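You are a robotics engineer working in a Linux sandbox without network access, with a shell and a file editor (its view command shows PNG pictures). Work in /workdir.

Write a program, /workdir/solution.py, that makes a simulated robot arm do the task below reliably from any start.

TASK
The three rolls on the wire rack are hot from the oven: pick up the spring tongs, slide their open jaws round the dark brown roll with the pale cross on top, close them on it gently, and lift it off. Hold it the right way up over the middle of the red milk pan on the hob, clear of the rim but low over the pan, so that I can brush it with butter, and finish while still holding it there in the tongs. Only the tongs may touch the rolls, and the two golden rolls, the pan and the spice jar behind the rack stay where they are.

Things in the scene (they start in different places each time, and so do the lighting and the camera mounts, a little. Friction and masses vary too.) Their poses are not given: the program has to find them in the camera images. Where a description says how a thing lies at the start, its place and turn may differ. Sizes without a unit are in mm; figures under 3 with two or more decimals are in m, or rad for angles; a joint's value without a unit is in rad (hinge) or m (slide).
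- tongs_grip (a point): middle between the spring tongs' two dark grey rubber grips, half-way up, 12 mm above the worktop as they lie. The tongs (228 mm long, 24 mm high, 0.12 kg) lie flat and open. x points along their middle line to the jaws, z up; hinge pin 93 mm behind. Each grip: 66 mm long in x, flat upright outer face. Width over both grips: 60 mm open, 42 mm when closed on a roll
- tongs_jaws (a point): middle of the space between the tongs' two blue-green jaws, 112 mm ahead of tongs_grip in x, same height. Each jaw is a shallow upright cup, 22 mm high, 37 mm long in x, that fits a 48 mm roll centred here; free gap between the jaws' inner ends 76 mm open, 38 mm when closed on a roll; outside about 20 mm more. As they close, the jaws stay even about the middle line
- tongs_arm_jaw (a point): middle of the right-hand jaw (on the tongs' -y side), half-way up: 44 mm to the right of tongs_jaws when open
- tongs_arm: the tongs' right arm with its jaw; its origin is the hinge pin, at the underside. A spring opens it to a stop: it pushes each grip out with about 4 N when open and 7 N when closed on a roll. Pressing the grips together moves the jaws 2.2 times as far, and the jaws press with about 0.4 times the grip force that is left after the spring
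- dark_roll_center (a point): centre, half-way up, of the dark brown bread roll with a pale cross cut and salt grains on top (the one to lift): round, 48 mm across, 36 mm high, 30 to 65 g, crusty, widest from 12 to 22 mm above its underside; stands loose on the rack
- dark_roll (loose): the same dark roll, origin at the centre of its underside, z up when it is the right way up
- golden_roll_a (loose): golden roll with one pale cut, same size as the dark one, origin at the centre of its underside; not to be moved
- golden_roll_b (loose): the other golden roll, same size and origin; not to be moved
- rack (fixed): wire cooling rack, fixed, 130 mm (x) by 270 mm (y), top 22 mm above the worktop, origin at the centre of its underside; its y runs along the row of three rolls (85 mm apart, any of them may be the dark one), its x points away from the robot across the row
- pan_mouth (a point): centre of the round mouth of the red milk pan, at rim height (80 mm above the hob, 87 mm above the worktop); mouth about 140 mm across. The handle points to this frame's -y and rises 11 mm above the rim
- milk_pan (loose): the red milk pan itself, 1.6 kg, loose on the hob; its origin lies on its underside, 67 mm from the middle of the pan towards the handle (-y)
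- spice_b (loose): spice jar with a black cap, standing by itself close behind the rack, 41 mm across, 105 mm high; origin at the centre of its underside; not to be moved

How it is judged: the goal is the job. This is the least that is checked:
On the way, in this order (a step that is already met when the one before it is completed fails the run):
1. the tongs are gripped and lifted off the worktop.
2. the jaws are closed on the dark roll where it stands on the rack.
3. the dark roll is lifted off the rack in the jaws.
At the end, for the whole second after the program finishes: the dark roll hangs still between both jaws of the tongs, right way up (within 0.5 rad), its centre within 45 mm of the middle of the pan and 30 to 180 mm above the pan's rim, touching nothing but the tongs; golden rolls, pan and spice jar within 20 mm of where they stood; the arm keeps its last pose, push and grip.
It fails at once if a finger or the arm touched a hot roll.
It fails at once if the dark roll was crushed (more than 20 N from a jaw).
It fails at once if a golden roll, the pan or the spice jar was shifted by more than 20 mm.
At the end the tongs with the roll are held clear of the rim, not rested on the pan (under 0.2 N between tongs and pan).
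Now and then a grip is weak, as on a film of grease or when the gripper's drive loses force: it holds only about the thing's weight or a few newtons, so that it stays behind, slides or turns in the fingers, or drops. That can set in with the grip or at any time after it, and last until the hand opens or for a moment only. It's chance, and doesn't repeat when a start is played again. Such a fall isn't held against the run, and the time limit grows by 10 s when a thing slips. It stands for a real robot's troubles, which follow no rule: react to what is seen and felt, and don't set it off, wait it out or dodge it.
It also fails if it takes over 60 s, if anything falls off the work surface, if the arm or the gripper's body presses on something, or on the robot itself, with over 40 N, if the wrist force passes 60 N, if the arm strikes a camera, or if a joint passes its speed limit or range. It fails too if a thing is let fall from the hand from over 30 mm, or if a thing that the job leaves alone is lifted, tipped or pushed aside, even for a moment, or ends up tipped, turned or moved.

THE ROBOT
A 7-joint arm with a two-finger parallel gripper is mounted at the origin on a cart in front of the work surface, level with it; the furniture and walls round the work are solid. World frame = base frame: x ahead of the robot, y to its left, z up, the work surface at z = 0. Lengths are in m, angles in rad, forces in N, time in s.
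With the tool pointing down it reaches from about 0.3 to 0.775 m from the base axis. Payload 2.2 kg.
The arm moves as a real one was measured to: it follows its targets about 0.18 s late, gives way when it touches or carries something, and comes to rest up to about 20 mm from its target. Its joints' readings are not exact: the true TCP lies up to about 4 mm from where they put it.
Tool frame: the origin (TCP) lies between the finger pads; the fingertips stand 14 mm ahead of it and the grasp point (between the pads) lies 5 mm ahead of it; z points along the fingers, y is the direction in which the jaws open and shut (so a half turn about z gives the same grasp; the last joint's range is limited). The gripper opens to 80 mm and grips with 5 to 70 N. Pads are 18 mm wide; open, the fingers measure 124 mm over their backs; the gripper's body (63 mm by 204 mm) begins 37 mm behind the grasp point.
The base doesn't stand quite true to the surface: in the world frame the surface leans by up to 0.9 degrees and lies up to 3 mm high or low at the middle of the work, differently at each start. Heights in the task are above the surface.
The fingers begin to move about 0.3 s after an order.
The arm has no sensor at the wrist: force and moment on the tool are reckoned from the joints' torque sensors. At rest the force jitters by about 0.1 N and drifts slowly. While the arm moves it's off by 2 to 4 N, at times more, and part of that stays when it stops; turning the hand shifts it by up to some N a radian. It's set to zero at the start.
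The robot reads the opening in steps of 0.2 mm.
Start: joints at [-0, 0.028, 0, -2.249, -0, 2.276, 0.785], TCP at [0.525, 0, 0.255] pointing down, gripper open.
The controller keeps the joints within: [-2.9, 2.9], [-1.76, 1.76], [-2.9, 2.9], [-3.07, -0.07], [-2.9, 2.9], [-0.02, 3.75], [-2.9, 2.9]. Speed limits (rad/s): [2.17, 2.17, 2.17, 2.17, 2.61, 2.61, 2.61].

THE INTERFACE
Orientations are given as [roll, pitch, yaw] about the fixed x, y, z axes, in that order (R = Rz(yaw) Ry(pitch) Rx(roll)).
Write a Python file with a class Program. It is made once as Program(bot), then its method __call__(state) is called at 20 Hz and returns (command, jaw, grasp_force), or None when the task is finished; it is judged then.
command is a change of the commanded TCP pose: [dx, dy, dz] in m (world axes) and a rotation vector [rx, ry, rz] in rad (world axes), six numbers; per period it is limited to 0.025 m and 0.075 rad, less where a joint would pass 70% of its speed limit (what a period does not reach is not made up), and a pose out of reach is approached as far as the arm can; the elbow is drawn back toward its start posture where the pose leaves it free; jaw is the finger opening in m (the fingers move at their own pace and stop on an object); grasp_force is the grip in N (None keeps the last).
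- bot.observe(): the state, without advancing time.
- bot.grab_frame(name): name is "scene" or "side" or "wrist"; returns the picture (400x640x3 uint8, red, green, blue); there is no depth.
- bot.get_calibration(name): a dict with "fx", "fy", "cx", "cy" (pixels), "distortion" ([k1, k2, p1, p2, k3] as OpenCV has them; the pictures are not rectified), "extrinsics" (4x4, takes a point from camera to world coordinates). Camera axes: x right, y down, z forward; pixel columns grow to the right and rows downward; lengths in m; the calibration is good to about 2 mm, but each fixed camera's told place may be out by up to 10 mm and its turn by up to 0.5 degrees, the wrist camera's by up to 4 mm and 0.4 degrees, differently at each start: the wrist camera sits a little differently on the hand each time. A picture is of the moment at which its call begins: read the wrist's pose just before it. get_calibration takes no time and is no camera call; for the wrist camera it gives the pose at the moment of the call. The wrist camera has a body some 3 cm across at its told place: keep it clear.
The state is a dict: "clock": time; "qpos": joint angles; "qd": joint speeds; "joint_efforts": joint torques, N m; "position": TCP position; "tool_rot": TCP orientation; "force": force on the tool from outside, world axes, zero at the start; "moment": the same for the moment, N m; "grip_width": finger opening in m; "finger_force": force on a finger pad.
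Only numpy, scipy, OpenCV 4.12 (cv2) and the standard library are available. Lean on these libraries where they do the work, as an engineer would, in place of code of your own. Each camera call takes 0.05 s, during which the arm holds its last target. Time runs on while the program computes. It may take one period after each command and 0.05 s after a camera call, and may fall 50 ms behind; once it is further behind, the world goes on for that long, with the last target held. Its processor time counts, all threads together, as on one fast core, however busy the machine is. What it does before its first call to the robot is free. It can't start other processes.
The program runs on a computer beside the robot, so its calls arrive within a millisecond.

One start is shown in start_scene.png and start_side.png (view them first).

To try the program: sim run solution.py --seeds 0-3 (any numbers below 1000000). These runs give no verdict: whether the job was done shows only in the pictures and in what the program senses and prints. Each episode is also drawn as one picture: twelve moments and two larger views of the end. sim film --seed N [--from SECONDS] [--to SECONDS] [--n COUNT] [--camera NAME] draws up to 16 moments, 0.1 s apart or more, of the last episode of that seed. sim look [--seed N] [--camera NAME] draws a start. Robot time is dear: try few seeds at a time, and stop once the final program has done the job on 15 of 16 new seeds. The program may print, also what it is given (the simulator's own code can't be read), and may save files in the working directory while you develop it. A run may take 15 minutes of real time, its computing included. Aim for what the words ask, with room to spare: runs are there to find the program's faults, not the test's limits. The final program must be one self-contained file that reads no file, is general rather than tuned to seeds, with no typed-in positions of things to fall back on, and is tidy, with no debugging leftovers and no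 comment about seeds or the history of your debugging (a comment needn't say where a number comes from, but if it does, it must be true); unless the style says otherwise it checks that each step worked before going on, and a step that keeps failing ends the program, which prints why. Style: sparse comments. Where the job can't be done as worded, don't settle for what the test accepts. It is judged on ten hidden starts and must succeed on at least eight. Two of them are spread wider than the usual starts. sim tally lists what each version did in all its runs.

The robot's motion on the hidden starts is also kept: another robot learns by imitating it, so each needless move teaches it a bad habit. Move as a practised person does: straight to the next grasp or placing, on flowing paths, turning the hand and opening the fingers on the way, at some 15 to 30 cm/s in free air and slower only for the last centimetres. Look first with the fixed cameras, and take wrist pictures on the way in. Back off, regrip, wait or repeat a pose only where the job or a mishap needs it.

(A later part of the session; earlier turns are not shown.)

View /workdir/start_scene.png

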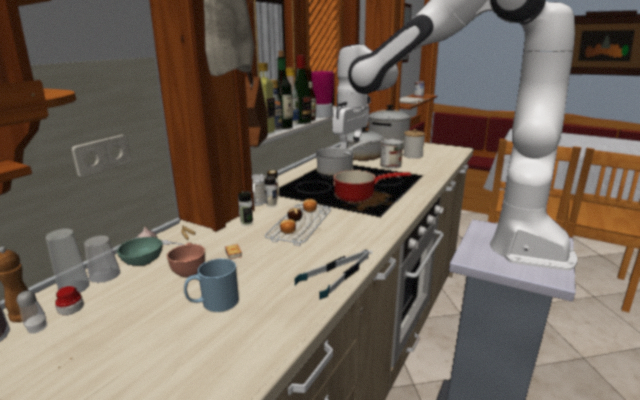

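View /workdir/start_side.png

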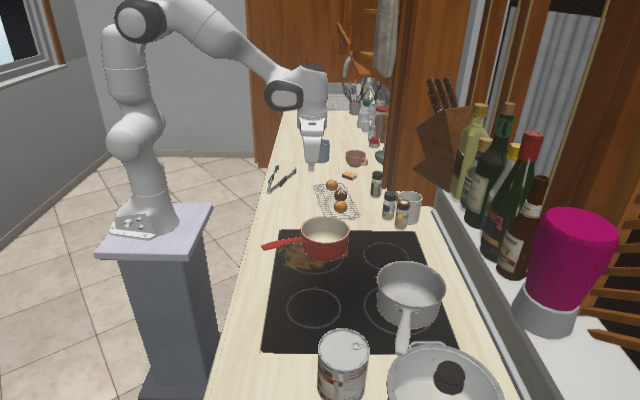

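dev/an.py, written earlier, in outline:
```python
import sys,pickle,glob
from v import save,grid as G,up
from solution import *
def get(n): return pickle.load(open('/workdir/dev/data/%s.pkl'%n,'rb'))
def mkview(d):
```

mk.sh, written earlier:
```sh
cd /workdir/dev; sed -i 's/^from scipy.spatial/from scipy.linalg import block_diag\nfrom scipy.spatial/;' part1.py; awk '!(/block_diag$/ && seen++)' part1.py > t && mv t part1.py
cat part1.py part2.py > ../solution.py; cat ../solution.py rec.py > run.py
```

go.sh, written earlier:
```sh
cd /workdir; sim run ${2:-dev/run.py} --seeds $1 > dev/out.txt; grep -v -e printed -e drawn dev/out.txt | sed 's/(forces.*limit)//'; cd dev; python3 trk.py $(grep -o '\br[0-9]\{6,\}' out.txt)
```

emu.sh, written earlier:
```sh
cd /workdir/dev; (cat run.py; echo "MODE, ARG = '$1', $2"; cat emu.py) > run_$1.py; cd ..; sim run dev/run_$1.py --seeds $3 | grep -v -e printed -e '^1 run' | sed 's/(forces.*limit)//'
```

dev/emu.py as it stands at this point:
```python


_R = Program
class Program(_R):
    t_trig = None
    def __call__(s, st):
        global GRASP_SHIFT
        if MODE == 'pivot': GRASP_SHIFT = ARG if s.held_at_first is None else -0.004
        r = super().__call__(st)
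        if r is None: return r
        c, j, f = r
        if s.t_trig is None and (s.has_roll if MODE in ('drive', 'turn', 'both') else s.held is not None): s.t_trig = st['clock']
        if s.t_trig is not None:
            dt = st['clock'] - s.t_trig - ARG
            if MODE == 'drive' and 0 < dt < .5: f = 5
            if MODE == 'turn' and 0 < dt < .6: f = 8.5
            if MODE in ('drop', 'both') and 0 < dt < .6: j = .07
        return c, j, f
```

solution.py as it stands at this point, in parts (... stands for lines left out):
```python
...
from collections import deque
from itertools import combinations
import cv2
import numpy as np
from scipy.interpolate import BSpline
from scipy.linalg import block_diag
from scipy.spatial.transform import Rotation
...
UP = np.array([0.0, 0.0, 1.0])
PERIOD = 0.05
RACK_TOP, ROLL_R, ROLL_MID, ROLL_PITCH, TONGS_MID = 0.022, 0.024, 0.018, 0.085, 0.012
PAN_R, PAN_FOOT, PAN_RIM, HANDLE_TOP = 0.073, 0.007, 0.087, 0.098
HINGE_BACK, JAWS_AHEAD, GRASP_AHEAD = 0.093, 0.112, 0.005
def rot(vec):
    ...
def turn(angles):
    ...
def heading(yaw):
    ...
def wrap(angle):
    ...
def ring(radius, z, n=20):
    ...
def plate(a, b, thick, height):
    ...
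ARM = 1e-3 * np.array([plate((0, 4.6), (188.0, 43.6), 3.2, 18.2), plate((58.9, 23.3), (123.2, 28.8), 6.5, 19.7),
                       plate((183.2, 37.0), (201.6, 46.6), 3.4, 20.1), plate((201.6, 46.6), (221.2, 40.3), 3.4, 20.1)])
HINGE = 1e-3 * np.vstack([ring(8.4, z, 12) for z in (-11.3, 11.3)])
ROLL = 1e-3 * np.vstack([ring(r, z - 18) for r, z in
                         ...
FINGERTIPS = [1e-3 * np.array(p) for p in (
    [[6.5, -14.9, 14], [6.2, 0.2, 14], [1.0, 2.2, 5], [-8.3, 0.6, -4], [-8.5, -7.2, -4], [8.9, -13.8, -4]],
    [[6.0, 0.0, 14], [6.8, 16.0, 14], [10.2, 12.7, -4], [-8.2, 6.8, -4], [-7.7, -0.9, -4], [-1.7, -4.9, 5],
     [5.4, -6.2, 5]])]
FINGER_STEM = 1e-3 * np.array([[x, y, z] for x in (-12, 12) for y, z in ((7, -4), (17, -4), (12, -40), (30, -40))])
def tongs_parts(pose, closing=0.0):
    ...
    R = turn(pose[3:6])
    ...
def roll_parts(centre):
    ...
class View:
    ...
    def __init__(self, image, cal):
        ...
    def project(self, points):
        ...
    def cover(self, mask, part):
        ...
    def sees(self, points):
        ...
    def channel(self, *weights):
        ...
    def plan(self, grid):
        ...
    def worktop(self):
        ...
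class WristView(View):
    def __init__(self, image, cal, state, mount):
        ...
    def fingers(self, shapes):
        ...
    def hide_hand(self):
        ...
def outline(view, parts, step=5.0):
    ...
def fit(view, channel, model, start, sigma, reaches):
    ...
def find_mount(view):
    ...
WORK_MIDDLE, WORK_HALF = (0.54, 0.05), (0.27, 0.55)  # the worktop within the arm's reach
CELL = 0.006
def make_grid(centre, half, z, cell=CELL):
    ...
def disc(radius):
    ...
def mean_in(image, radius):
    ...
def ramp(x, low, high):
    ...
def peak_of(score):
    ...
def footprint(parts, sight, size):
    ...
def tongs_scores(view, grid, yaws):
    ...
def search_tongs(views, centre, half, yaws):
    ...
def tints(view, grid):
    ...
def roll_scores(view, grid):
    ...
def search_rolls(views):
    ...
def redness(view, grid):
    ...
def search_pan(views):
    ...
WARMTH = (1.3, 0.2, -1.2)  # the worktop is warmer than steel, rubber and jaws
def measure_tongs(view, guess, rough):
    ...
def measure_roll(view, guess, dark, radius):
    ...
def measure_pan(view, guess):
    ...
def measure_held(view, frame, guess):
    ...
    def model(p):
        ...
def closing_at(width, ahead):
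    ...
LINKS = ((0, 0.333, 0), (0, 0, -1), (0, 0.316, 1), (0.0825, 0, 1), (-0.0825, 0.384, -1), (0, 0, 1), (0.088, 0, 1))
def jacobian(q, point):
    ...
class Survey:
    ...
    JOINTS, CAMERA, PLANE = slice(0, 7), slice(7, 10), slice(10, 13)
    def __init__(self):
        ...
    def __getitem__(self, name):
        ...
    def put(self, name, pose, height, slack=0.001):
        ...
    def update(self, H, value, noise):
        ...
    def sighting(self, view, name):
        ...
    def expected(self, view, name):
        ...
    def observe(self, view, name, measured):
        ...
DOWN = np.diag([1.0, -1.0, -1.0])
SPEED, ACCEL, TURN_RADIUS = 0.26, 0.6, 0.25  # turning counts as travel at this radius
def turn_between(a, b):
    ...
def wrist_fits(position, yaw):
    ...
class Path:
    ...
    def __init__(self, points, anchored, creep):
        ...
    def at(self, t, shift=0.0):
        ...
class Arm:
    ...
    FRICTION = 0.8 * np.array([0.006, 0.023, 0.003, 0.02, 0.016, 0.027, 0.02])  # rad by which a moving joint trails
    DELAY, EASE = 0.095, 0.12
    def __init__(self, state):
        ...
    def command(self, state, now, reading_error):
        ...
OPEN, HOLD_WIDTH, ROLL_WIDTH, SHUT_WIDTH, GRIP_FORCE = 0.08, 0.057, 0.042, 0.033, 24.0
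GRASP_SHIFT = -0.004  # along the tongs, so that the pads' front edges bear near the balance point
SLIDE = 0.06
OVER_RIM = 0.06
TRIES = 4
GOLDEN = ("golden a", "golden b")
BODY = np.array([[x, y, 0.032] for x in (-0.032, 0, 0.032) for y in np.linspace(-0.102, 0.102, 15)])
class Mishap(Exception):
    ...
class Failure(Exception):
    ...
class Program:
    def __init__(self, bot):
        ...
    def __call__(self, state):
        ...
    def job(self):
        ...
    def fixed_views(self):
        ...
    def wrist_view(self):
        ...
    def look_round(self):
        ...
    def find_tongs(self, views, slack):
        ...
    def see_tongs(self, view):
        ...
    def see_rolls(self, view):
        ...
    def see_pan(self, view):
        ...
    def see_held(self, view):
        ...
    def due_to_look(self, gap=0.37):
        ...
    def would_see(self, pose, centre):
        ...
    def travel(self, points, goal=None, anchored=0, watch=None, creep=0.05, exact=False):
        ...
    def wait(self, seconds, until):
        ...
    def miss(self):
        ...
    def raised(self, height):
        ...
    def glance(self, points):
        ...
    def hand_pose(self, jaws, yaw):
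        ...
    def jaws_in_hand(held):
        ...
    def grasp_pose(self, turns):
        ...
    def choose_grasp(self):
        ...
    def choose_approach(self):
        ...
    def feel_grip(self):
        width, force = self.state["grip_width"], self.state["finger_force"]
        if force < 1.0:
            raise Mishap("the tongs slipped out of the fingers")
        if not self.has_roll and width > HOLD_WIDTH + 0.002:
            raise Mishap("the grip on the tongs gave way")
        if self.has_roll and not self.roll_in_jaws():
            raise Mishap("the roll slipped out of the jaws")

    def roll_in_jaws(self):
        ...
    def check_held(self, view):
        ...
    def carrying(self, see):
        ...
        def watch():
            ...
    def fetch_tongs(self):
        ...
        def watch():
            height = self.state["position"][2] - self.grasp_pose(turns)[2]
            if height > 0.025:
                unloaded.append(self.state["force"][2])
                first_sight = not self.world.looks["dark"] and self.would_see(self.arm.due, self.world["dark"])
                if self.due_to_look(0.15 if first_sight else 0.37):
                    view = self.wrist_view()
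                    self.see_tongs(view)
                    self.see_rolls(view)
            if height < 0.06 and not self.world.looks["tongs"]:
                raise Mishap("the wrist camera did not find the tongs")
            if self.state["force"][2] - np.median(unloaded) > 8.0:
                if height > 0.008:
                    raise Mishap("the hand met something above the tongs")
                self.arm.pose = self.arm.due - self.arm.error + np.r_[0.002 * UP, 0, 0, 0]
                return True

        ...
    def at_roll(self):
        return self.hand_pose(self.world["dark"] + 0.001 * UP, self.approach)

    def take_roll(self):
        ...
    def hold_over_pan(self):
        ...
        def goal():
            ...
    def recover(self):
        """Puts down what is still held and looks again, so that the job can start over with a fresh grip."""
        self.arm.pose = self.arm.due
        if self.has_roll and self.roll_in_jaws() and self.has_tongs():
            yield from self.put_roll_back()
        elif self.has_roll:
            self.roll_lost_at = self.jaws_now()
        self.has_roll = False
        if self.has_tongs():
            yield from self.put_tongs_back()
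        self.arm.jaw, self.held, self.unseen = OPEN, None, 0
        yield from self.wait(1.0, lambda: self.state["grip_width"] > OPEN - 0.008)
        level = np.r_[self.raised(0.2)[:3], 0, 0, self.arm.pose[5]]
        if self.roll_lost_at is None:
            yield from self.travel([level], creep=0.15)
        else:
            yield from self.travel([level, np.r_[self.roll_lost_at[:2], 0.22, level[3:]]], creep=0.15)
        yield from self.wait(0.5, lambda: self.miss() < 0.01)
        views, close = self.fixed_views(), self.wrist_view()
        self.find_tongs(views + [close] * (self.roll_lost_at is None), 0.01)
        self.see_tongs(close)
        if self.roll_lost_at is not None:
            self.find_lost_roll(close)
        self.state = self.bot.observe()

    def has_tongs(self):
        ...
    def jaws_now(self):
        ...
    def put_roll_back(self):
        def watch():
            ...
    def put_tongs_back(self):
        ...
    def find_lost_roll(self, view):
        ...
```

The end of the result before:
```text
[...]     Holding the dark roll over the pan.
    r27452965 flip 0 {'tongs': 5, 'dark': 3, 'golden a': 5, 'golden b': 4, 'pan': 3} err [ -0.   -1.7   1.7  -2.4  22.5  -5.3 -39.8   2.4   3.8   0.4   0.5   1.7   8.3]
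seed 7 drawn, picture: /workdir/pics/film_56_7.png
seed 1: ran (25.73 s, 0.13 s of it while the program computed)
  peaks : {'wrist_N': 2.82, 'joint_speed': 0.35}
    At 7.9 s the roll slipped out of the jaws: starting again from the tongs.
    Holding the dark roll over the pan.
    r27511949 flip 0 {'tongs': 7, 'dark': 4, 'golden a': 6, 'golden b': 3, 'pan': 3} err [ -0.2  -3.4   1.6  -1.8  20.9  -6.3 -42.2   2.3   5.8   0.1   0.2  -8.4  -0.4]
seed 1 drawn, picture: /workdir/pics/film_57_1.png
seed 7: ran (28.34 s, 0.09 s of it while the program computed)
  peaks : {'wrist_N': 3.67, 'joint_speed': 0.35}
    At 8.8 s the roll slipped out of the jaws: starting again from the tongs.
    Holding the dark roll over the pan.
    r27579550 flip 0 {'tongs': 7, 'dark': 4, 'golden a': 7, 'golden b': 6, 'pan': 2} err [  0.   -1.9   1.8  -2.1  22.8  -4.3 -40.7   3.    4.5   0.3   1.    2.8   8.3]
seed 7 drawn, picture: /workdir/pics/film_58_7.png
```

```bash
cd /workdir/dev; python3 an.py r27452965 h | sed -n '1~3p'; python3 an.py r27579550 h | head -24;  python3 an.py r27579550 l | awk '$1>7.8 && $1<13' | cut -c1-60,100-; sim film --seed 7 --from 8 --to 20 --camera side
```

View /workdir/pics/film_58_7.png

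```text
7 4.1 [-18.5  -0.   -6.8  -2.3   8.9  -0.2  25.7] 0 [93.5 -0.  -7.8]
10 5.3 [-18.5   0.1  -7.9  -3.9 -41.    1.   28.3] 0 [93.4  0.2 -3.3]
13 6.5 [-18.6   0.1  -7.9  -4.6 -38.9   0.8  28.1] 0 [93.3  0.2 -3.6]
16 8.5 [-19.9  -0.   -7.8  -6.6 -35.9   2.2  91.7] 0 [92.   0.2 -3.8]
19 9.7 [-19.9  -0.1  -7.7  -7.9 -31.8   1.1  91. ] 0 [92.1  0.1 -4.2]
22 11.8 [-19.8  -0.   -7.7  -9.6 -27.5   0.1  90.3] 0 [92.1 -0.  -4.6]
7 4.1 [ 2.2 -0.1 -7.  -0.6  8.2  8.2 13.7] 0 [114.2   0.9  -8. ]
8 4.5 [ 2.1 -0.  -7.  -0.8  6.4  8.7 16. ] 0 [114.1   0.9  -7.7]
9 4.9 [ 2.2 -0.  -6.9 -1.1  6.4  8.7 16.1] 0 [114.2   0.9  -7.7]
10 5.3 [ 2.1 -0.  -7.  -1.   6.2  8.7 16. ] 0 [114.1   0.9  -7.7]
11 5.7 [ 2.1 -0.  -6.9 -0.8  6.3  8.7 16.1] 0 [114.1   1.   -7.7]
12 6.1 [ 2.1  0.  -7.  -0.8  7.3  8.7 16. ] 0 [114.1   1.   -7.8]
13 6.5 [ 2.1  0.  -6.9 -0.8  7.6  8.6 16. ] 0 [114.1   1.   -7.8]
14 6.9 [ 2.1  0.  -6.9 -0.5  6.9  8.6 16.1] 0 [114.1   1.   -7.7]
15 8.1 [ 0.2 -0.  -7.1 -2.3  3.2 10.6 90.5] 0 [112.2   1.2  -7.4]
16 8.5 [ 0.1  0.  -7.  -3.8  3.2 11.1 91. ] 0 [112.1   1.3  -7.4]
25 19.3 [ 1.1  0.  -9.2 -2.5 14.7 -2.8 14.5] 0 [113.1  -0.3 -10.9]
26 19.7 [ 0.9  0.  -9.3 -4.2 12.2 -2.5 16.6] 0 [112.9  -0.3 -10.7]
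27 20.1 [ 0.9  0.  -9.3 -5.1  9.4 -2.5 16.9] 0 [112.9  -0.2 -10.4]
28 20.5 [ 0.9  0.  -9.4 -5.7 10.9 -2.5 16.7] 0 [112.9  -0.3 -10.6]
29 20.9 [ 0.9  0.  -9.4 -6.1 11.1 -2.4 16.6] 0 [112.9  -0.3 -10.6]
30 21.3 [ 1.   0.1 -9.4 -6.1 11.2 -2.6 16.6] 0 [112.9  -0.2 -10.6]
31 21.7 [ 0.9  0.1 -9.4 -5.9 11.9 -2.6 16.6] 0 [112.9  -0.2 -10.7]
32 22.1 [ 0.9  0.1 -9.3 -5.7 11.8 -2.6 16.7] 0 [112.9  -0.2 -10.6]
33 23.2 [-1.1 -0.1 -9.4 -8.3  7.1 -2.6 92.3] 0 [110.9  -0.4 -10.2]
34 23.6 [ -1.1  -0.1  -9.6 -10.1   8.5  -2.1  92.3] 0 [110.9  -0.4 -10.6]
35 24.0 [-1.2 -0.1 -9.6 -9.1  6.3 -1.9 92.1] 0 [110.8  -0.4 -10.3]
36 24.4 [ -1.1  -0.2  -9.6 -12.3  10.9  -3.7  91.3] 0 [110.9  -0.6 -10.8]
37 24.8 [ -1.1  -0.1  -9.4 -13.3   8.1  -2.9  92.2] 0 [110.9  -0.4 -10.4]
38 25.2 [ -1.   -0.1  -9.6 -16.2  15.   -3.4  91.6] 0 [111.   -0.5 -11.3]
7.84 [553.1  91.7  49.6   0.1  -0.4  14.3] e [ 1.2 -2.7  1.48 49.9 4.9
7.94 [553.1  91.7  49.6   0.1  -0.4  14.3] e [ 1.1 -2.8  1.36 46.8 5.3
8.04 [553.1  91.7  49.6   0.1  -0.4  14.3] e [ 0.8 -2.6  1.24 43.6 6.3
8.19 [553.1  91.6  53.9   0.1  -0.4  14.3] e [ 0.7 -2.2  1.24 42.4 24.0
8.29 [552.9  91.1  66.9   0.1  -0.4  14.3] e [ 0.3 -2.1  1.74 42.4 24.0
8.39 [552.4  88.7  86.1   0.1  -0.4  14.3] e [-2.9 -2.4  2.34 42.4 24.0
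8.49 [550.8  81.4 110.8   0.1  -0.4  14.3] e [-4.8 -2.1  3.14 42.4 24.0
8.64 [547.9  68.1 131.7   0.1  -0.4  14.3] e [-6.4 -0.2  3.94 42.4 24.0
8.74 [543.9  49.9 145.1   0.1  -0.4  14.3] e [-7.5  1.4  0.14 42.2 7.8
8.84 [550.8  81.2 106.7   0.1  -0.4  14.3] e [-7.9  1.3 -4.10 32.9 8.3
8.94 [550.8  81.2 106.7   0.1  -0.4  14.3] e [ -5.1  13.  -23] 57.0 31.8 8.4
9.04 [550.8  81.2 106.7   0.1  -0.4  14.3] e [ -3.2  16.3 -28] 57.0 31.6 8.4
9.14 [550.8  81.2 106.7   0.1  -0.4  14.3] e [ -0.4   4.2 -13] 57.0 33.8 8.0
9.24 [550.8  81.2 106.7   0.1  -0.4  14.3] e [ 3.  -7.7 -0.40 42.7 6.5
9.34 [550.8  81.2 106.7   0.1  -0.4  14.3] e [  3.  -11.4   3] 57.0 52.4 4.5
9.44 [550.4  82.1 109.4   0.1  -0.4  14.3] e [ 0.3 -8.5  8.80 56.5 4.1
9.54 [547.8  89.1 114.3   0.1  -0.4  14.4] e [-4.1 -4.   5.50 57.0 4.0
9.64 [542.8 102.6 118.2   0.2  -0.4  14.6] e [-7.4 -0.5  2.20 57.0 4.0
9.74 [535.6 122.1 121.1   0.2  -0.3  14.8] e [-8.4  2.5 -2.50 57.2 4.0
9.84 [526.7 146.1 123.2   0.2  -0.3  15.1] e [-5.3  3.7 -5. 0 57.2 4.0
9.94 [517.6 170.4 124.4   0.2  -0.3  15.4] e [-1.7  1.5 -4.40 57.2 4.0
10.04 [508.6 194.8 125.1   0.3  -0.3  15.7] e [  1.7  -3.   .1] 57.0 57.2 4.0
10.14 [499.6 219.2 125.4   0.3  -0.3  16. ] e [  3.8  -7.3  . ] 57.0 57.2 4.0
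10.24 [490.5 243.5 125.3   0.3  -0.3  16.3] e [  4.3  -8.2  .1] 57.0 57.2 4.0
10.34 [481.5 267.9 125.    0.4  -0.2  16.6] e [ 3.7 -5.6 -1..0 57.2 4.0
10.44 [472.4 292.3 124.2   0.4  -0.2  16.9] e [ 3.7 -1.4 -1..0 57.2 4.0
10.54 [463.4 316.6 122.7   0.4  -0.2  17.2] e [ 5.   2.  -1..0 57.2 4.0
10.64 [454.6 340.4 120.2   0.4  -0.2  17.5] e [ 6.3  3.  -3..0 57.2 4.0
10.74 [447.5 359.3 116.7   0.5  -0.2  17.7] e [ 6.2  1.9 -3..0 57.2 4.0
10.84 [442.8 372.2 112.1   0.5  -0.1  17.9] e [ 6.3  0.4 -1..0 57.2 4.0
10.94 [440.6 378.1 106.5   0.5  -0.1  17.9] e [ 6.2 -1.   1.57.2 4.0
11.04 [440.4 378.6  98.9   0.5  -0.1  17.9] e [ 5.3 -1.7  3..0 57.2 4.0
11.14 [440.4 378.6  85.3   0.5  -0.1  17.9] e [ 3.1 -2.3  2..0 57.2 4.0
11.24 [440.4 378.6  70.8   0.5  -0.1  17.9] e [-0.2 -0.7 -0..0 57.2 4.0
11.34 [440.4 378.6  58.9   0.5  -0.1  17.9] e [-3.1  3.5 -3..0 57.2 4.0
11.44 [440.4 378.6  49.1   0.5  -0.1  17.9] e [-4.   6.9 -2..0 57.2 4.0
11.54 [440.4 378.6  41.1   0.5  -0.1  17.9] e [-2.8  7.3  0..0 57.2 4.0
11.64 [440.4 378.6  34.6   0.5  -0.1  17.9] e [-0.9  5.2  3..0 57.2 4.0
11.74 [440.4 378.6  29.2   0.5  -0.1  17.9] e [ 0.2  2.6  4..0 57.2 4.0
11.84 [440.4 378.6  25.8   0.5  -0.1  17.9] e [ 0.   1.1  3..0 57.2 4.0
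11.94 [440.4 378.6  25.    0.5  -0.1  17.9] e [-1.   1.1  1..0 57.2 4.0
12.04 [440.4 378.6  25.    0.5  -0.1  17.9] e [-1.9  1.8  0..0 57.2 4.0
12.14 [440.4 378.6  25.    0.5  -0.1  17.9] e [-2.2  2.4 -0..0 57.2 4.0
12.24 [440.4 378.6  25.    0.5  -0.1  17.9] e [-1.9  2.2 -0..0 57.2 4.0
12.34 [440.4 378.6  25.    0.5  -0.1  17.9] e [-1.4  1.5 -0..0 57.2 4.0
12.44 [440.4 378.6  25.    0.5  -0.1  17.9] e [-1.1  0.8 -0..0 57.2 4.0
12.54 [440.4 378.6  25.    0.5  -0.1  17.9] e [-1.   0.6 -0..0 57.2 4.0
12.64 [440.4 378.6  25.    0.5  -0.1  17.9] e [-1.1  0.8 -0..0 57.2 4.0
12.74 [440.4 378.6  25.    0.5  -0.1  17.9] e [-1.4  1.  -0..0 63.3 0.0
12.84 [440.4 378.6  26.2   0.5  -0.1  17.9] e [-1.8  0.7 -1..0 72.9 0.0
12.94 [440.5 378.5  31.8   0.5  -0.1  17.9] e [-1.9  0.4 -1..0 79.0 0.0
picture: /workdir/dev/pics/part_0_7.png
```

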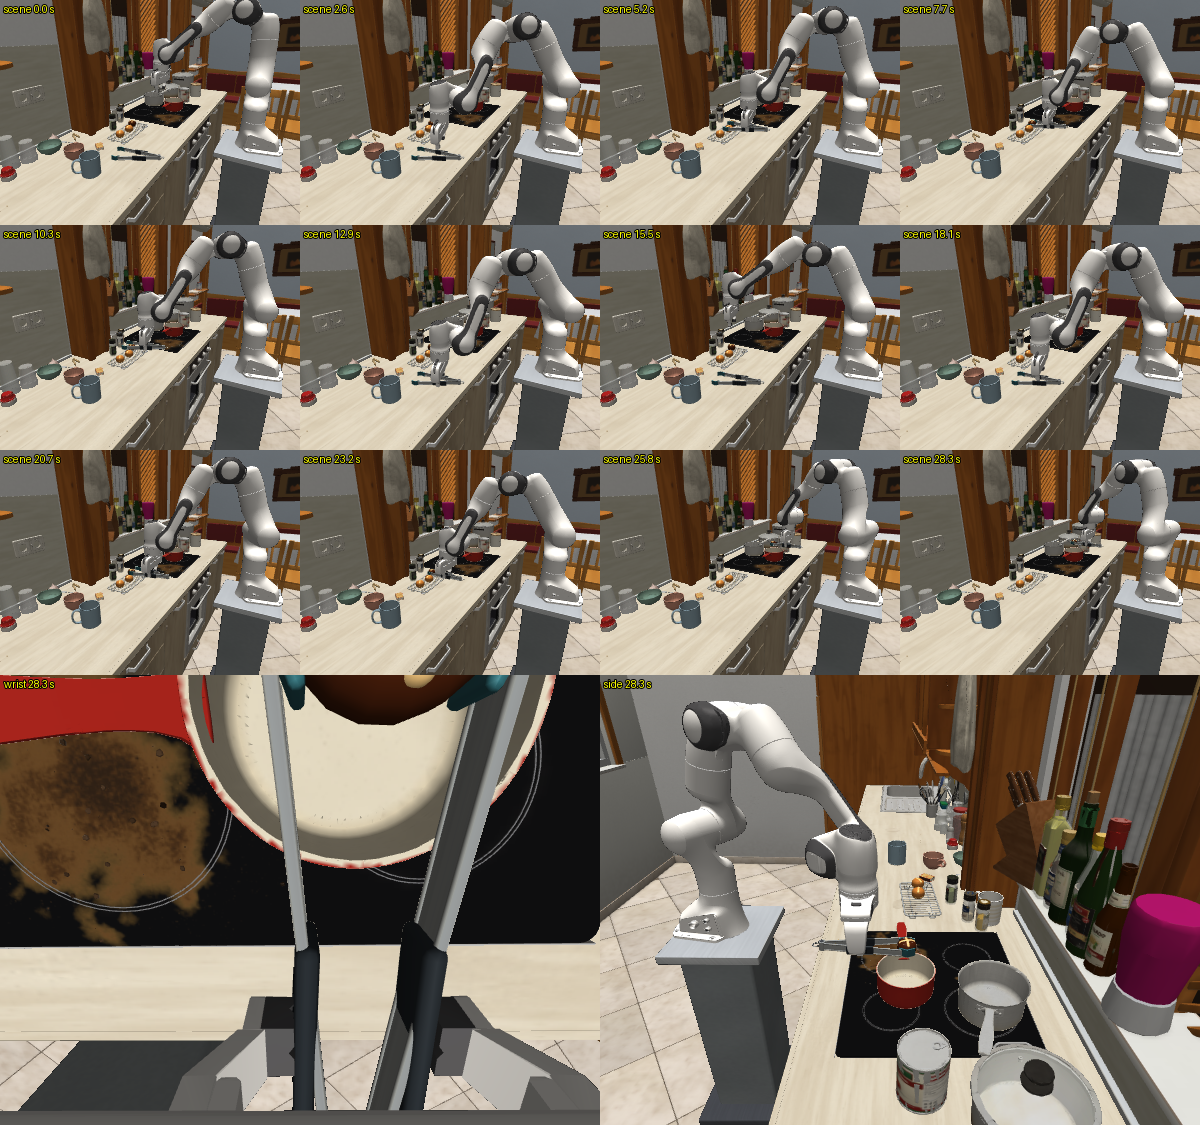

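```bash
cd /workdir/dev; python3 - <<'E'
s=open('part2.py').read()
s=s.replace('''        self.arm.pose = self.arm.due
        if self.has_roll''','''        if self.has_roll''')
s=s.replace('''                if height > 0.008:
                    raise Mishap("the hand met something above the tongs")
                self.arm.pose = self.arm.due - self.arm.error + np.r_[0.002 * UP, 0, 0, 0]
''','''                self.arm.pose = self.arm.due + np.r_[(0.002 - self.arm.error[2]) * UP, 0, 0, 0]
                if height > 0.008:
                    raise Mishap("the hand met something above the tongs")
''')
s=s.replace('''            yield from self.travel([level, np.r_[self.roll_lost_at[:2], 0.22, level[3:]]], creep=0.15)''','''            short = self.roll_lost_at[:2] * (1 - 0.07 / np.linalg.norm(self.roll_lost_at[:2]))
            yield from self.travel([level, np.r_[short, 0.24, level[3:]]], creep=0.15)''')
open('part2.py','w').write(s)
E
sh mk.sh; sh go.sh 104-115
```

```text
seed 104: ran (13.64 s, 0.14 s of it while the program computed)
  peaks : {'wrist_N': 2.97, 'joint_speed': 0.56}
    Holding the dark roll over the pan.
    r27654639 flip 0 {'tongs': 7, 'dark': 4, 'golden a': 2, 'golden b': 2, 'pan': 4} err [ -0.2  -2.7   1.1  -1.7  23.6  -5.5 -44.3   4.4   2.   -0.1  -0.1  -7.    5. ]
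seed 105: ran (12.34 s, 0.14 s of it while the program computed)
  peaks : {'wrist_N': 2.87, 'joint_speed': 0.59}
    Holding the dark roll over the pan.
    r27660780 flip 3 {'tongs': 8, 'dark': 4, 'golden a': 3, 'golden b': 3, 'pan': 1} err [ -0.5  -3.4   0.7  -1.6  19.7  -6.2 -35.4   1.6   3.9   0.8   1.   -8.5   3. ]
seed 106: ran (13.71 s, 0.21 s of it while the program computed)
  peaks : {'wrist_N': 2.87, 'joint_speed': 0.58}
    Holding the dark roll over the pan.
    r27656859 flip 0 {'tongs': 8, 'dark': 2, 'golden a': 1, 'golden b': 0, 'pan': 2} err [ -0.4  -2.1   1.4  -2.   21.3  -6.1 -45.4   0.8   2.   -0.3   0.3   2.5   4.4]
seed 107: ran (14.38 s, 0.08 s of it while the program computed)
  peaks : {'wrist_N': 2.9, 'joint_speed': 0.44}
    Holding the dark roll over the pan.
    r27658122 flip 0 {'tongs': 8, 'dark': 4, 'golden a': 3, 'golden b': 4, 'pan': 4} err [ -0.2  -3.1   1.2  -2.4  20.4  -7.9 -42.   -1.2   2.6   0.1  -1.8  -5.7  -3.3]
seed 108: ran (13.22 s, 0.12 s of it while the program computed)
  peaks : {'wrist_N': 2.97, 'joint_speed': 0.47}
    Holding the dark roll over the pan.
    r27693546 flip 3 {'tongs': 7, 'dark': 3, 'golden a': 1, 'golden b': 1, 'pan': 2} err [ -0.1  -2.1   1.5  -2.2  21.4  -8.5 -44.4   3.1   3.2  -0.2   0.6   5.6   6.9]
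seed 109: ran (15.66 s, 0.21 s of it while the program computed)
  peaks : {'wrist_N': 2.95, 'joint_speed': 0.47}
    Holding the dark roll over the pan.
    r27697999 flip 0 {'tongs': 9, 'dark': 4, 'golden a': 1, 'golden b': 3, 'pan': 2} err [ -0.   -2.5   2.1  -2.1  24.2  -9.6 -46.5   3.8   2.5  -0.4   0.2   1.3  -6.7]
seed 110: ran (13.13 s, 0.18 s of it while the program computed)
  peaks : {'wrist_N': 3.04, 'joint_speed': 0.31}
    Holding the dark roll over the pan.
    r27694308 flip 0 {'tongs': 7, 'dark': 1, 'golden a': 2, 'golden b': 0, 'pan': 1} err [ -0.2  -2.5   1.7  -2.1  21.2  -8.5 -44.5   3.4   3.8  -0.2  -0.8   8.5   3. ]
seed 111: ran (12.82 s, 0.17 s of it while the program computed)
  peaks : {'wrist_N': 2.79, 'joint_speed': 0.49}
    Holding the dark roll over the pan.
    r27704695 flip 0 {'tongs': 7, 'dark': 2, 'golden a': 3, 'golden b': 4, 'pan': 4} err [ -0.1  -1.8   2.1  -2.3  22.1  -6.1 -39.4   2.3   0.8   0.4   1.3  -0.1  -5.1]
seed 112: ran (13.81 s, 0.06 s of it while the program computed)
  peaks : {'wrist_N': 2.9, 'joint_speed': 0.43}
    Holding the dark roll over the pan.
    r27745320 flip 0 {'tongs': 7, 'dark': 3, 'golden a': 4, 'golden b': 5, 'pan': 4} err [ -0.4  -3.5   1.3  -0.3  17.1  -6.1 -33.6   1.3   6.3   1.   -4.8  -1.8  -7.8]
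seed 113: ran (13.26 s, 0.21 s of it while the program computed)
  peaks : {'wrist_N': 2.95, 'joint_speed': 0.55}
    Holding the dark roll over the pan.
    r27731086 flip 3 {'tongs': 7, 'dark': 4, 'golden a': 4, 'golden b': 4, 'pan': 3} err [ -0.2  -2.6   1.3  -1.7  25.2  -8.  -45.2   4.7   3.6  -0.2   1.5  -4.5   6.1]
seed 114: ran (14.03 s, 0.13 s of it while the program computed)
  peaks : {'wrist_N': 3.07, 'joint_speed': 0.49}
    Holding the dark roll over the pan.
    r27736412 flip 3 {'tongs': 8, 'dark': 4, 'golden a': 2, 'golden b': 1, 'pan': 1} err [ -0.1  -3.3   2.2  -1.6  22.7  -7.6 -43.9   3.2   3.9  -0.1  -2.4   7.6  -5.2]
seed 115: ran (13.46 s, 0.21 s of it while the program computed)
  peaks : {'wrist_N': 3.06, 'joint_speed': 0.61}
    Holding the dark roll over the pan.
    r27743346 flip 0 {'tongs': 5, 'dark': 3, 'golden a': 4, 'golden b': 4, 'pan': 3} err [ -0.5  -2.5   0.8  -2.3  21.4  -4.4 -44.9   1.8   1.8  -0.2  -1.2   0.1  -3.5]
12 run
r27654639 T 12.2 rms [3.3 2.9 3.3] max 11.138854408975979 grasp [-1.6  0.  -0.5] roll [0.3 0.6 1.7] end [ 0.3 -0.3 -0.8] t 4.1 8.1 vmax 0.30 acc 0.50 cmdjit 2.6
r27660780 T 10.9 rms [4.  3.2 3.5] max 12.388882936518723 grasp [-1.8 -0.1  0.3] roll [0.5 1.5 1.4] end [ 2.  -0.9 -1.7] t 4.3 8.3 vmax 0.30 acc 0.57 cmdjit 2.9
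r27656859 T 12.3 rms [4.1 2.9 3.2] max 12.253901228867248 grasp [-1.3 -0.7 -0.6] roll [0.1 0.9 1.9] end [ 1.  -1.6  1.4] t 4.3 8.4 vmax 0.29 acc 0.52 cmdjit 2.8
r27658122 T 12.9 rms [3.2 2.1 3.8] max 11.993240659309976 grasp [-2.  -0.8 -0.7] roll [-0.1 -0.8  2. ] end [-1.2 -1.1  1.9] t 4.8 9.2 vmax 0.30 acc 0.39 cmdjit 2.1
r27693546 T 11.8 rms [3.4 2.9 4.4] max 15.226421324634398 grasp [-1.8 -0.2 -1.1] roll [0.1 0.5 1.9] end [ 0.4 -0.4  4.3] t 3.9 8.8 vmax 0.30 acc 0.50 cmdjit 2.5
r27697999 T 14.2 rms [3.2 2.3 3.7] max 11.93908515186518 grasp [-1.8 -0.5 -0.8] roll [-0.  -0.8  2. ] end [ 0.2 -2.5  1.2] t 5.2 10.4 vmax 0.29 acc 0.38 cmdjit 2.1
r27694308 T 11.7 rms [3.4 2.8 4.3] max 14.734147409151875 grasp [-1.9  0.1 -1.2] roll [0.4 0.1 1.9] end [-0.7 -2.4  1.7] t 3.9 7.3 vmax 0.31 acc 0.52 cmdjit 2.8
r27704695 T 11.4 rms [4.  3.  3.5] max 12.983814940631705 grasp [-1.6  0.1 -0.2] roll [ 0.6 -1.2  2. ] end [-1.1  1.7  0. ] t 4.3 8.8 vmax 0.32 acc 0.55 cmdjit 2.7
r27745320 T 12.4 rms [2.9 2.3 3.8] max 12.374070108234081 grasp [-1.9 -0.2  0.2] roll [ 0.6 -1.   1.5] end [-1.1 -1.   2.6] t 4.0 8.3 vmax 0.30 acc 0.45 cmdjit 2.5
r27731086 T 11.7 rms [3.4 2.8 4.2] max 14.926447798050724 grasp [-1.6 -0.1 -1.1] roll [0.3 0.8 1.8] end [ 0.2 -1.6 -1.2] t 3.9 8.3 vmax 0.30 acc 0.51 cmdjit 2.5
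r27736412 T 12.6 rms [3.1 2.7 3.2] max 10.621605200397553 grasp [-1.2  0.1 -0.7] roll [-0.   0.7  2.1] end [ 2.7 -1.8  1.3] t 4.2 9.6 vmax 0.30 acc 0.46 cmdjit 2.6
r27743346 T 12.0 rms [4.4 3.1 3.3] max 13.131850431099434 grasp [-1.6 -0.5  0.1] roll [ 0.2 -0.9  1.9] end [-0.1 -0.6  3.8] t 4.1 8.5 vmax 0.32 acc 0.52 cmdjit 2.8
```

```bash
cd /workdir/dev; python3 - <<'E'
from an import *
import re
for r in re.findall(r'\br\d{6,}',open('out.txt').read()):
    d=get(r);H=np.array([h for n,h,u in d['helds']]);L=d['log'];f=np.array([l[0]['finger_force'] for l in L]);w=np.array([l[0]['grip_width'] for l in L])
    i=np.argmax(f>20);j=np.argmax(w<.058)
    print(r,'range',np.ptp(H,axis=0)[:6]*1e3,'unseen',sum(u for n,h,u in d['helds']),'Fopen %.1f Fclosed %.1f w %.1f-%.1f'%(f[j:i].min(),f[i:].min(),w[i+2:].min()*1e3,w[i+2:].max()*1e3),'held0',H[0,:3]*1e3)
E
sed -i 's/self.world\["dark"\] + 0.001 \* UP/self.world["dark"] + 0.002 * UP/' part2.py; sh mk.sh
python3 - <<'E'
s=open('emu.py').read()
s=s.replace("        r = super()","        if MODE == 'droop': GRASP_SHIFT = -0.019 if s.held_at_first is None else -0.004\n        r = super()")
s=s.replace("('drive', 'turn', 'both')","('drive', 'turn', 'both', 'droop')").replace("            if MODE in ('drop'","            if MODE == 'droop' and -9 < dt < 1.2: f = 12\n            if MODE in ('drop'")
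open('emu.py','w').write(s)
E
sh emu.sh drive 1.0 4; sh emu.sh drop -0.01 0; sh emu.sh droop 0.3 7; sh emu.sh pivot -0.026 10
```

```text
r27654639 range [ 2.5  0.2  0.7 10.7  9.8  2.4] unseen 0 Fopen 4.0 Fclosed 22.9 w 42.2-42.2 held0 [ 2.4 -0.3 -7.6]
r27660780 range [ 2.6  0.2  0.6  5.1 15.6  7. ] unseen 0 Fopen 4.0 Fclosed 24.0 w 42.4-42.4 held0 [ 4.1  0.1 -6.6]
r27656859 range [ 2.4  0.3  0.3  5.3 11.3  6.8] unseen 0 Fopen 4.0 Fclosed 23.9 w 42.2-42.2 held0 [ 2.9 -0.4 -7.8]
r27658122 range [ 2.4  0.5  0.4 52.  28.4  6.7] unseen 0 Fopen 4.0 Fclosed 23.8 w 42.4-42.4 held0 [ 3.7  0.4 -9.9]
r27693546 range [ 2.5  0.3  0.5  6.8 12.   1.6] unseen 0 Fopen 4.1 Fclosed 24.0 w 42.2-42.2 held0 [ 5.3  0.  -7.8]
r27697999 range [ 2.2  0.2  0.7 10.2 10.9  4.1] unseen 0 Fopen 4.0 Fclosed 23.9 w 42.2-42.2 held0 [ 3.9 -0.2 -7.6]
r27694308 range [2.2 0.2 0.3 9.9 5.8 1.5] unseen 0 Fopen 4.0 Fclosed 23.1 w 42.2-42.2 held0 [ 2.2 -0.1 -8.3]
r27704695 range [ 2.6  0.2  0.6 11.7 17.   2.7] unseen 0 Fopen 4.0 Fclosed 24.0 w 42.2-42.2 held0 [ 1.9 -0.2 -7.5]
r27745320 range [ 2.   0.5  0.5 32.1 25.6  8.7] unseen 0 Fopen 4.1 Fclosed 23.8 w 42.7-42.7 held0 [ 3.1  0.1 -7.4]
r27731086 range [ 2.5  0.3  0.8  4.4 19.6  4.5] unseen 0 Fopen 4.0 Fclosed 24.0 w 42.4-42.4 held0 [ 4.5 -0.  -7.9]
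r27736412 range [ 2.4  0.3  0.6  9.1 11.4  5.3] unseen 0 Fopen 4.1 Fclosed 23.9 w 42.2-42.2 held0 [ 4.9 -0.  -7.6]
r27743346 range [ 2.3  0.3  0.4 13.9  8.6  4. ] unseen 0 Fopen 4.0 Fclosed 22.8 w 42.2-42.2 held0 [ 1.2 -0.4 -7.2]
seed 4: ran (17.57 s, 0.17 s of it while the program computed)
  peaks : {'wrist_N': 2.94, 'joint_speed': 0.56}
    At 9.6 s the roll slipped out of the jaws: starting again from the tongs.
    Giving up: the dark roll was lost and is not to be seen
    r27842884 flip 3 {'tongs': 0, 'dark': 2, 'golden a': 3, 'golden b': 1, 'pan': 0} err [ -0.2  -3.    1.3  -1.6  21.3  -5.3 -41.2   1.3   5.3   0.2   1.8  -7.7   2. ]
seed 4 drawn, picture: /workdir/pics/film_71_4.png
seed 0: ran (19.1 s, 0.15 s of it while the program computed)
  peaks : {'wrist_N': 2.98, 'joint_speed': 0.49}
    At 4.8 s the grip on the tongs gave way: starting again from the tongs.
    Holding the dark roll over the pan.
    r27901361 flip 3 {'tongs': 4, 'dark': 3, 'golden a': 3, 'golden b': 3, 'pan': 2} err [ -0.1  -2.3   1.7  -1.9  19.4  -6.7 -40.2   0.5   4.7   0.3   1.5  -2.    9.3]
seed 0 drawn, picture: /workdir/pics/film_72_0.png
seed 7: ran (13.22 s, 0.07 s of it while the program computed)
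  peaks : {'wrist_N': 2.77, 'joint_speed': 0.36}
    Holding the dark roll over the pan.
    r27946826 flip 0 {'tongs': 3, 'dark': 3, 'golden a': 4, 'golden b': 3, 'pan': 2} err [ -0.   -2.2   1.9  -2.3  22.3  -5.6 -39.7   2.2   4.3   0.4   0.8   1.4   7.2]
seed 7 drawn, picture: /workdir/pics/film_73_7.png
seed 10: ran (19.81 s, 0.16 s of it while the program computed)
  peaks : {'wrist_N': 1.71, 'joint_speed': 0.52}
    At 4.2 s the tongs slipped out of the fingers: starting again from the tongs.
    At 8.9 s the tongs slipped out of the fingers: starting again from the tongs.
    At 13.6 s the tongs slipped out of the fingers: starting again from the tongs.
    Giving up: the tongs slipped out of the fingers, on the last of 4 tries
    r28001336 flip 0 {'tongs': 4, 'dark': 2, 'golden a': 1, 'golden b': 1, 'pan': 1} err [  0.   -3.3   1.6  -1.   24.9  -3.5 -44.2   0.4   1.3  -0.1   2.3  -7.2   5.7]
seed 10 drawn, picture: /workdir/pics/film_74_10.png
```

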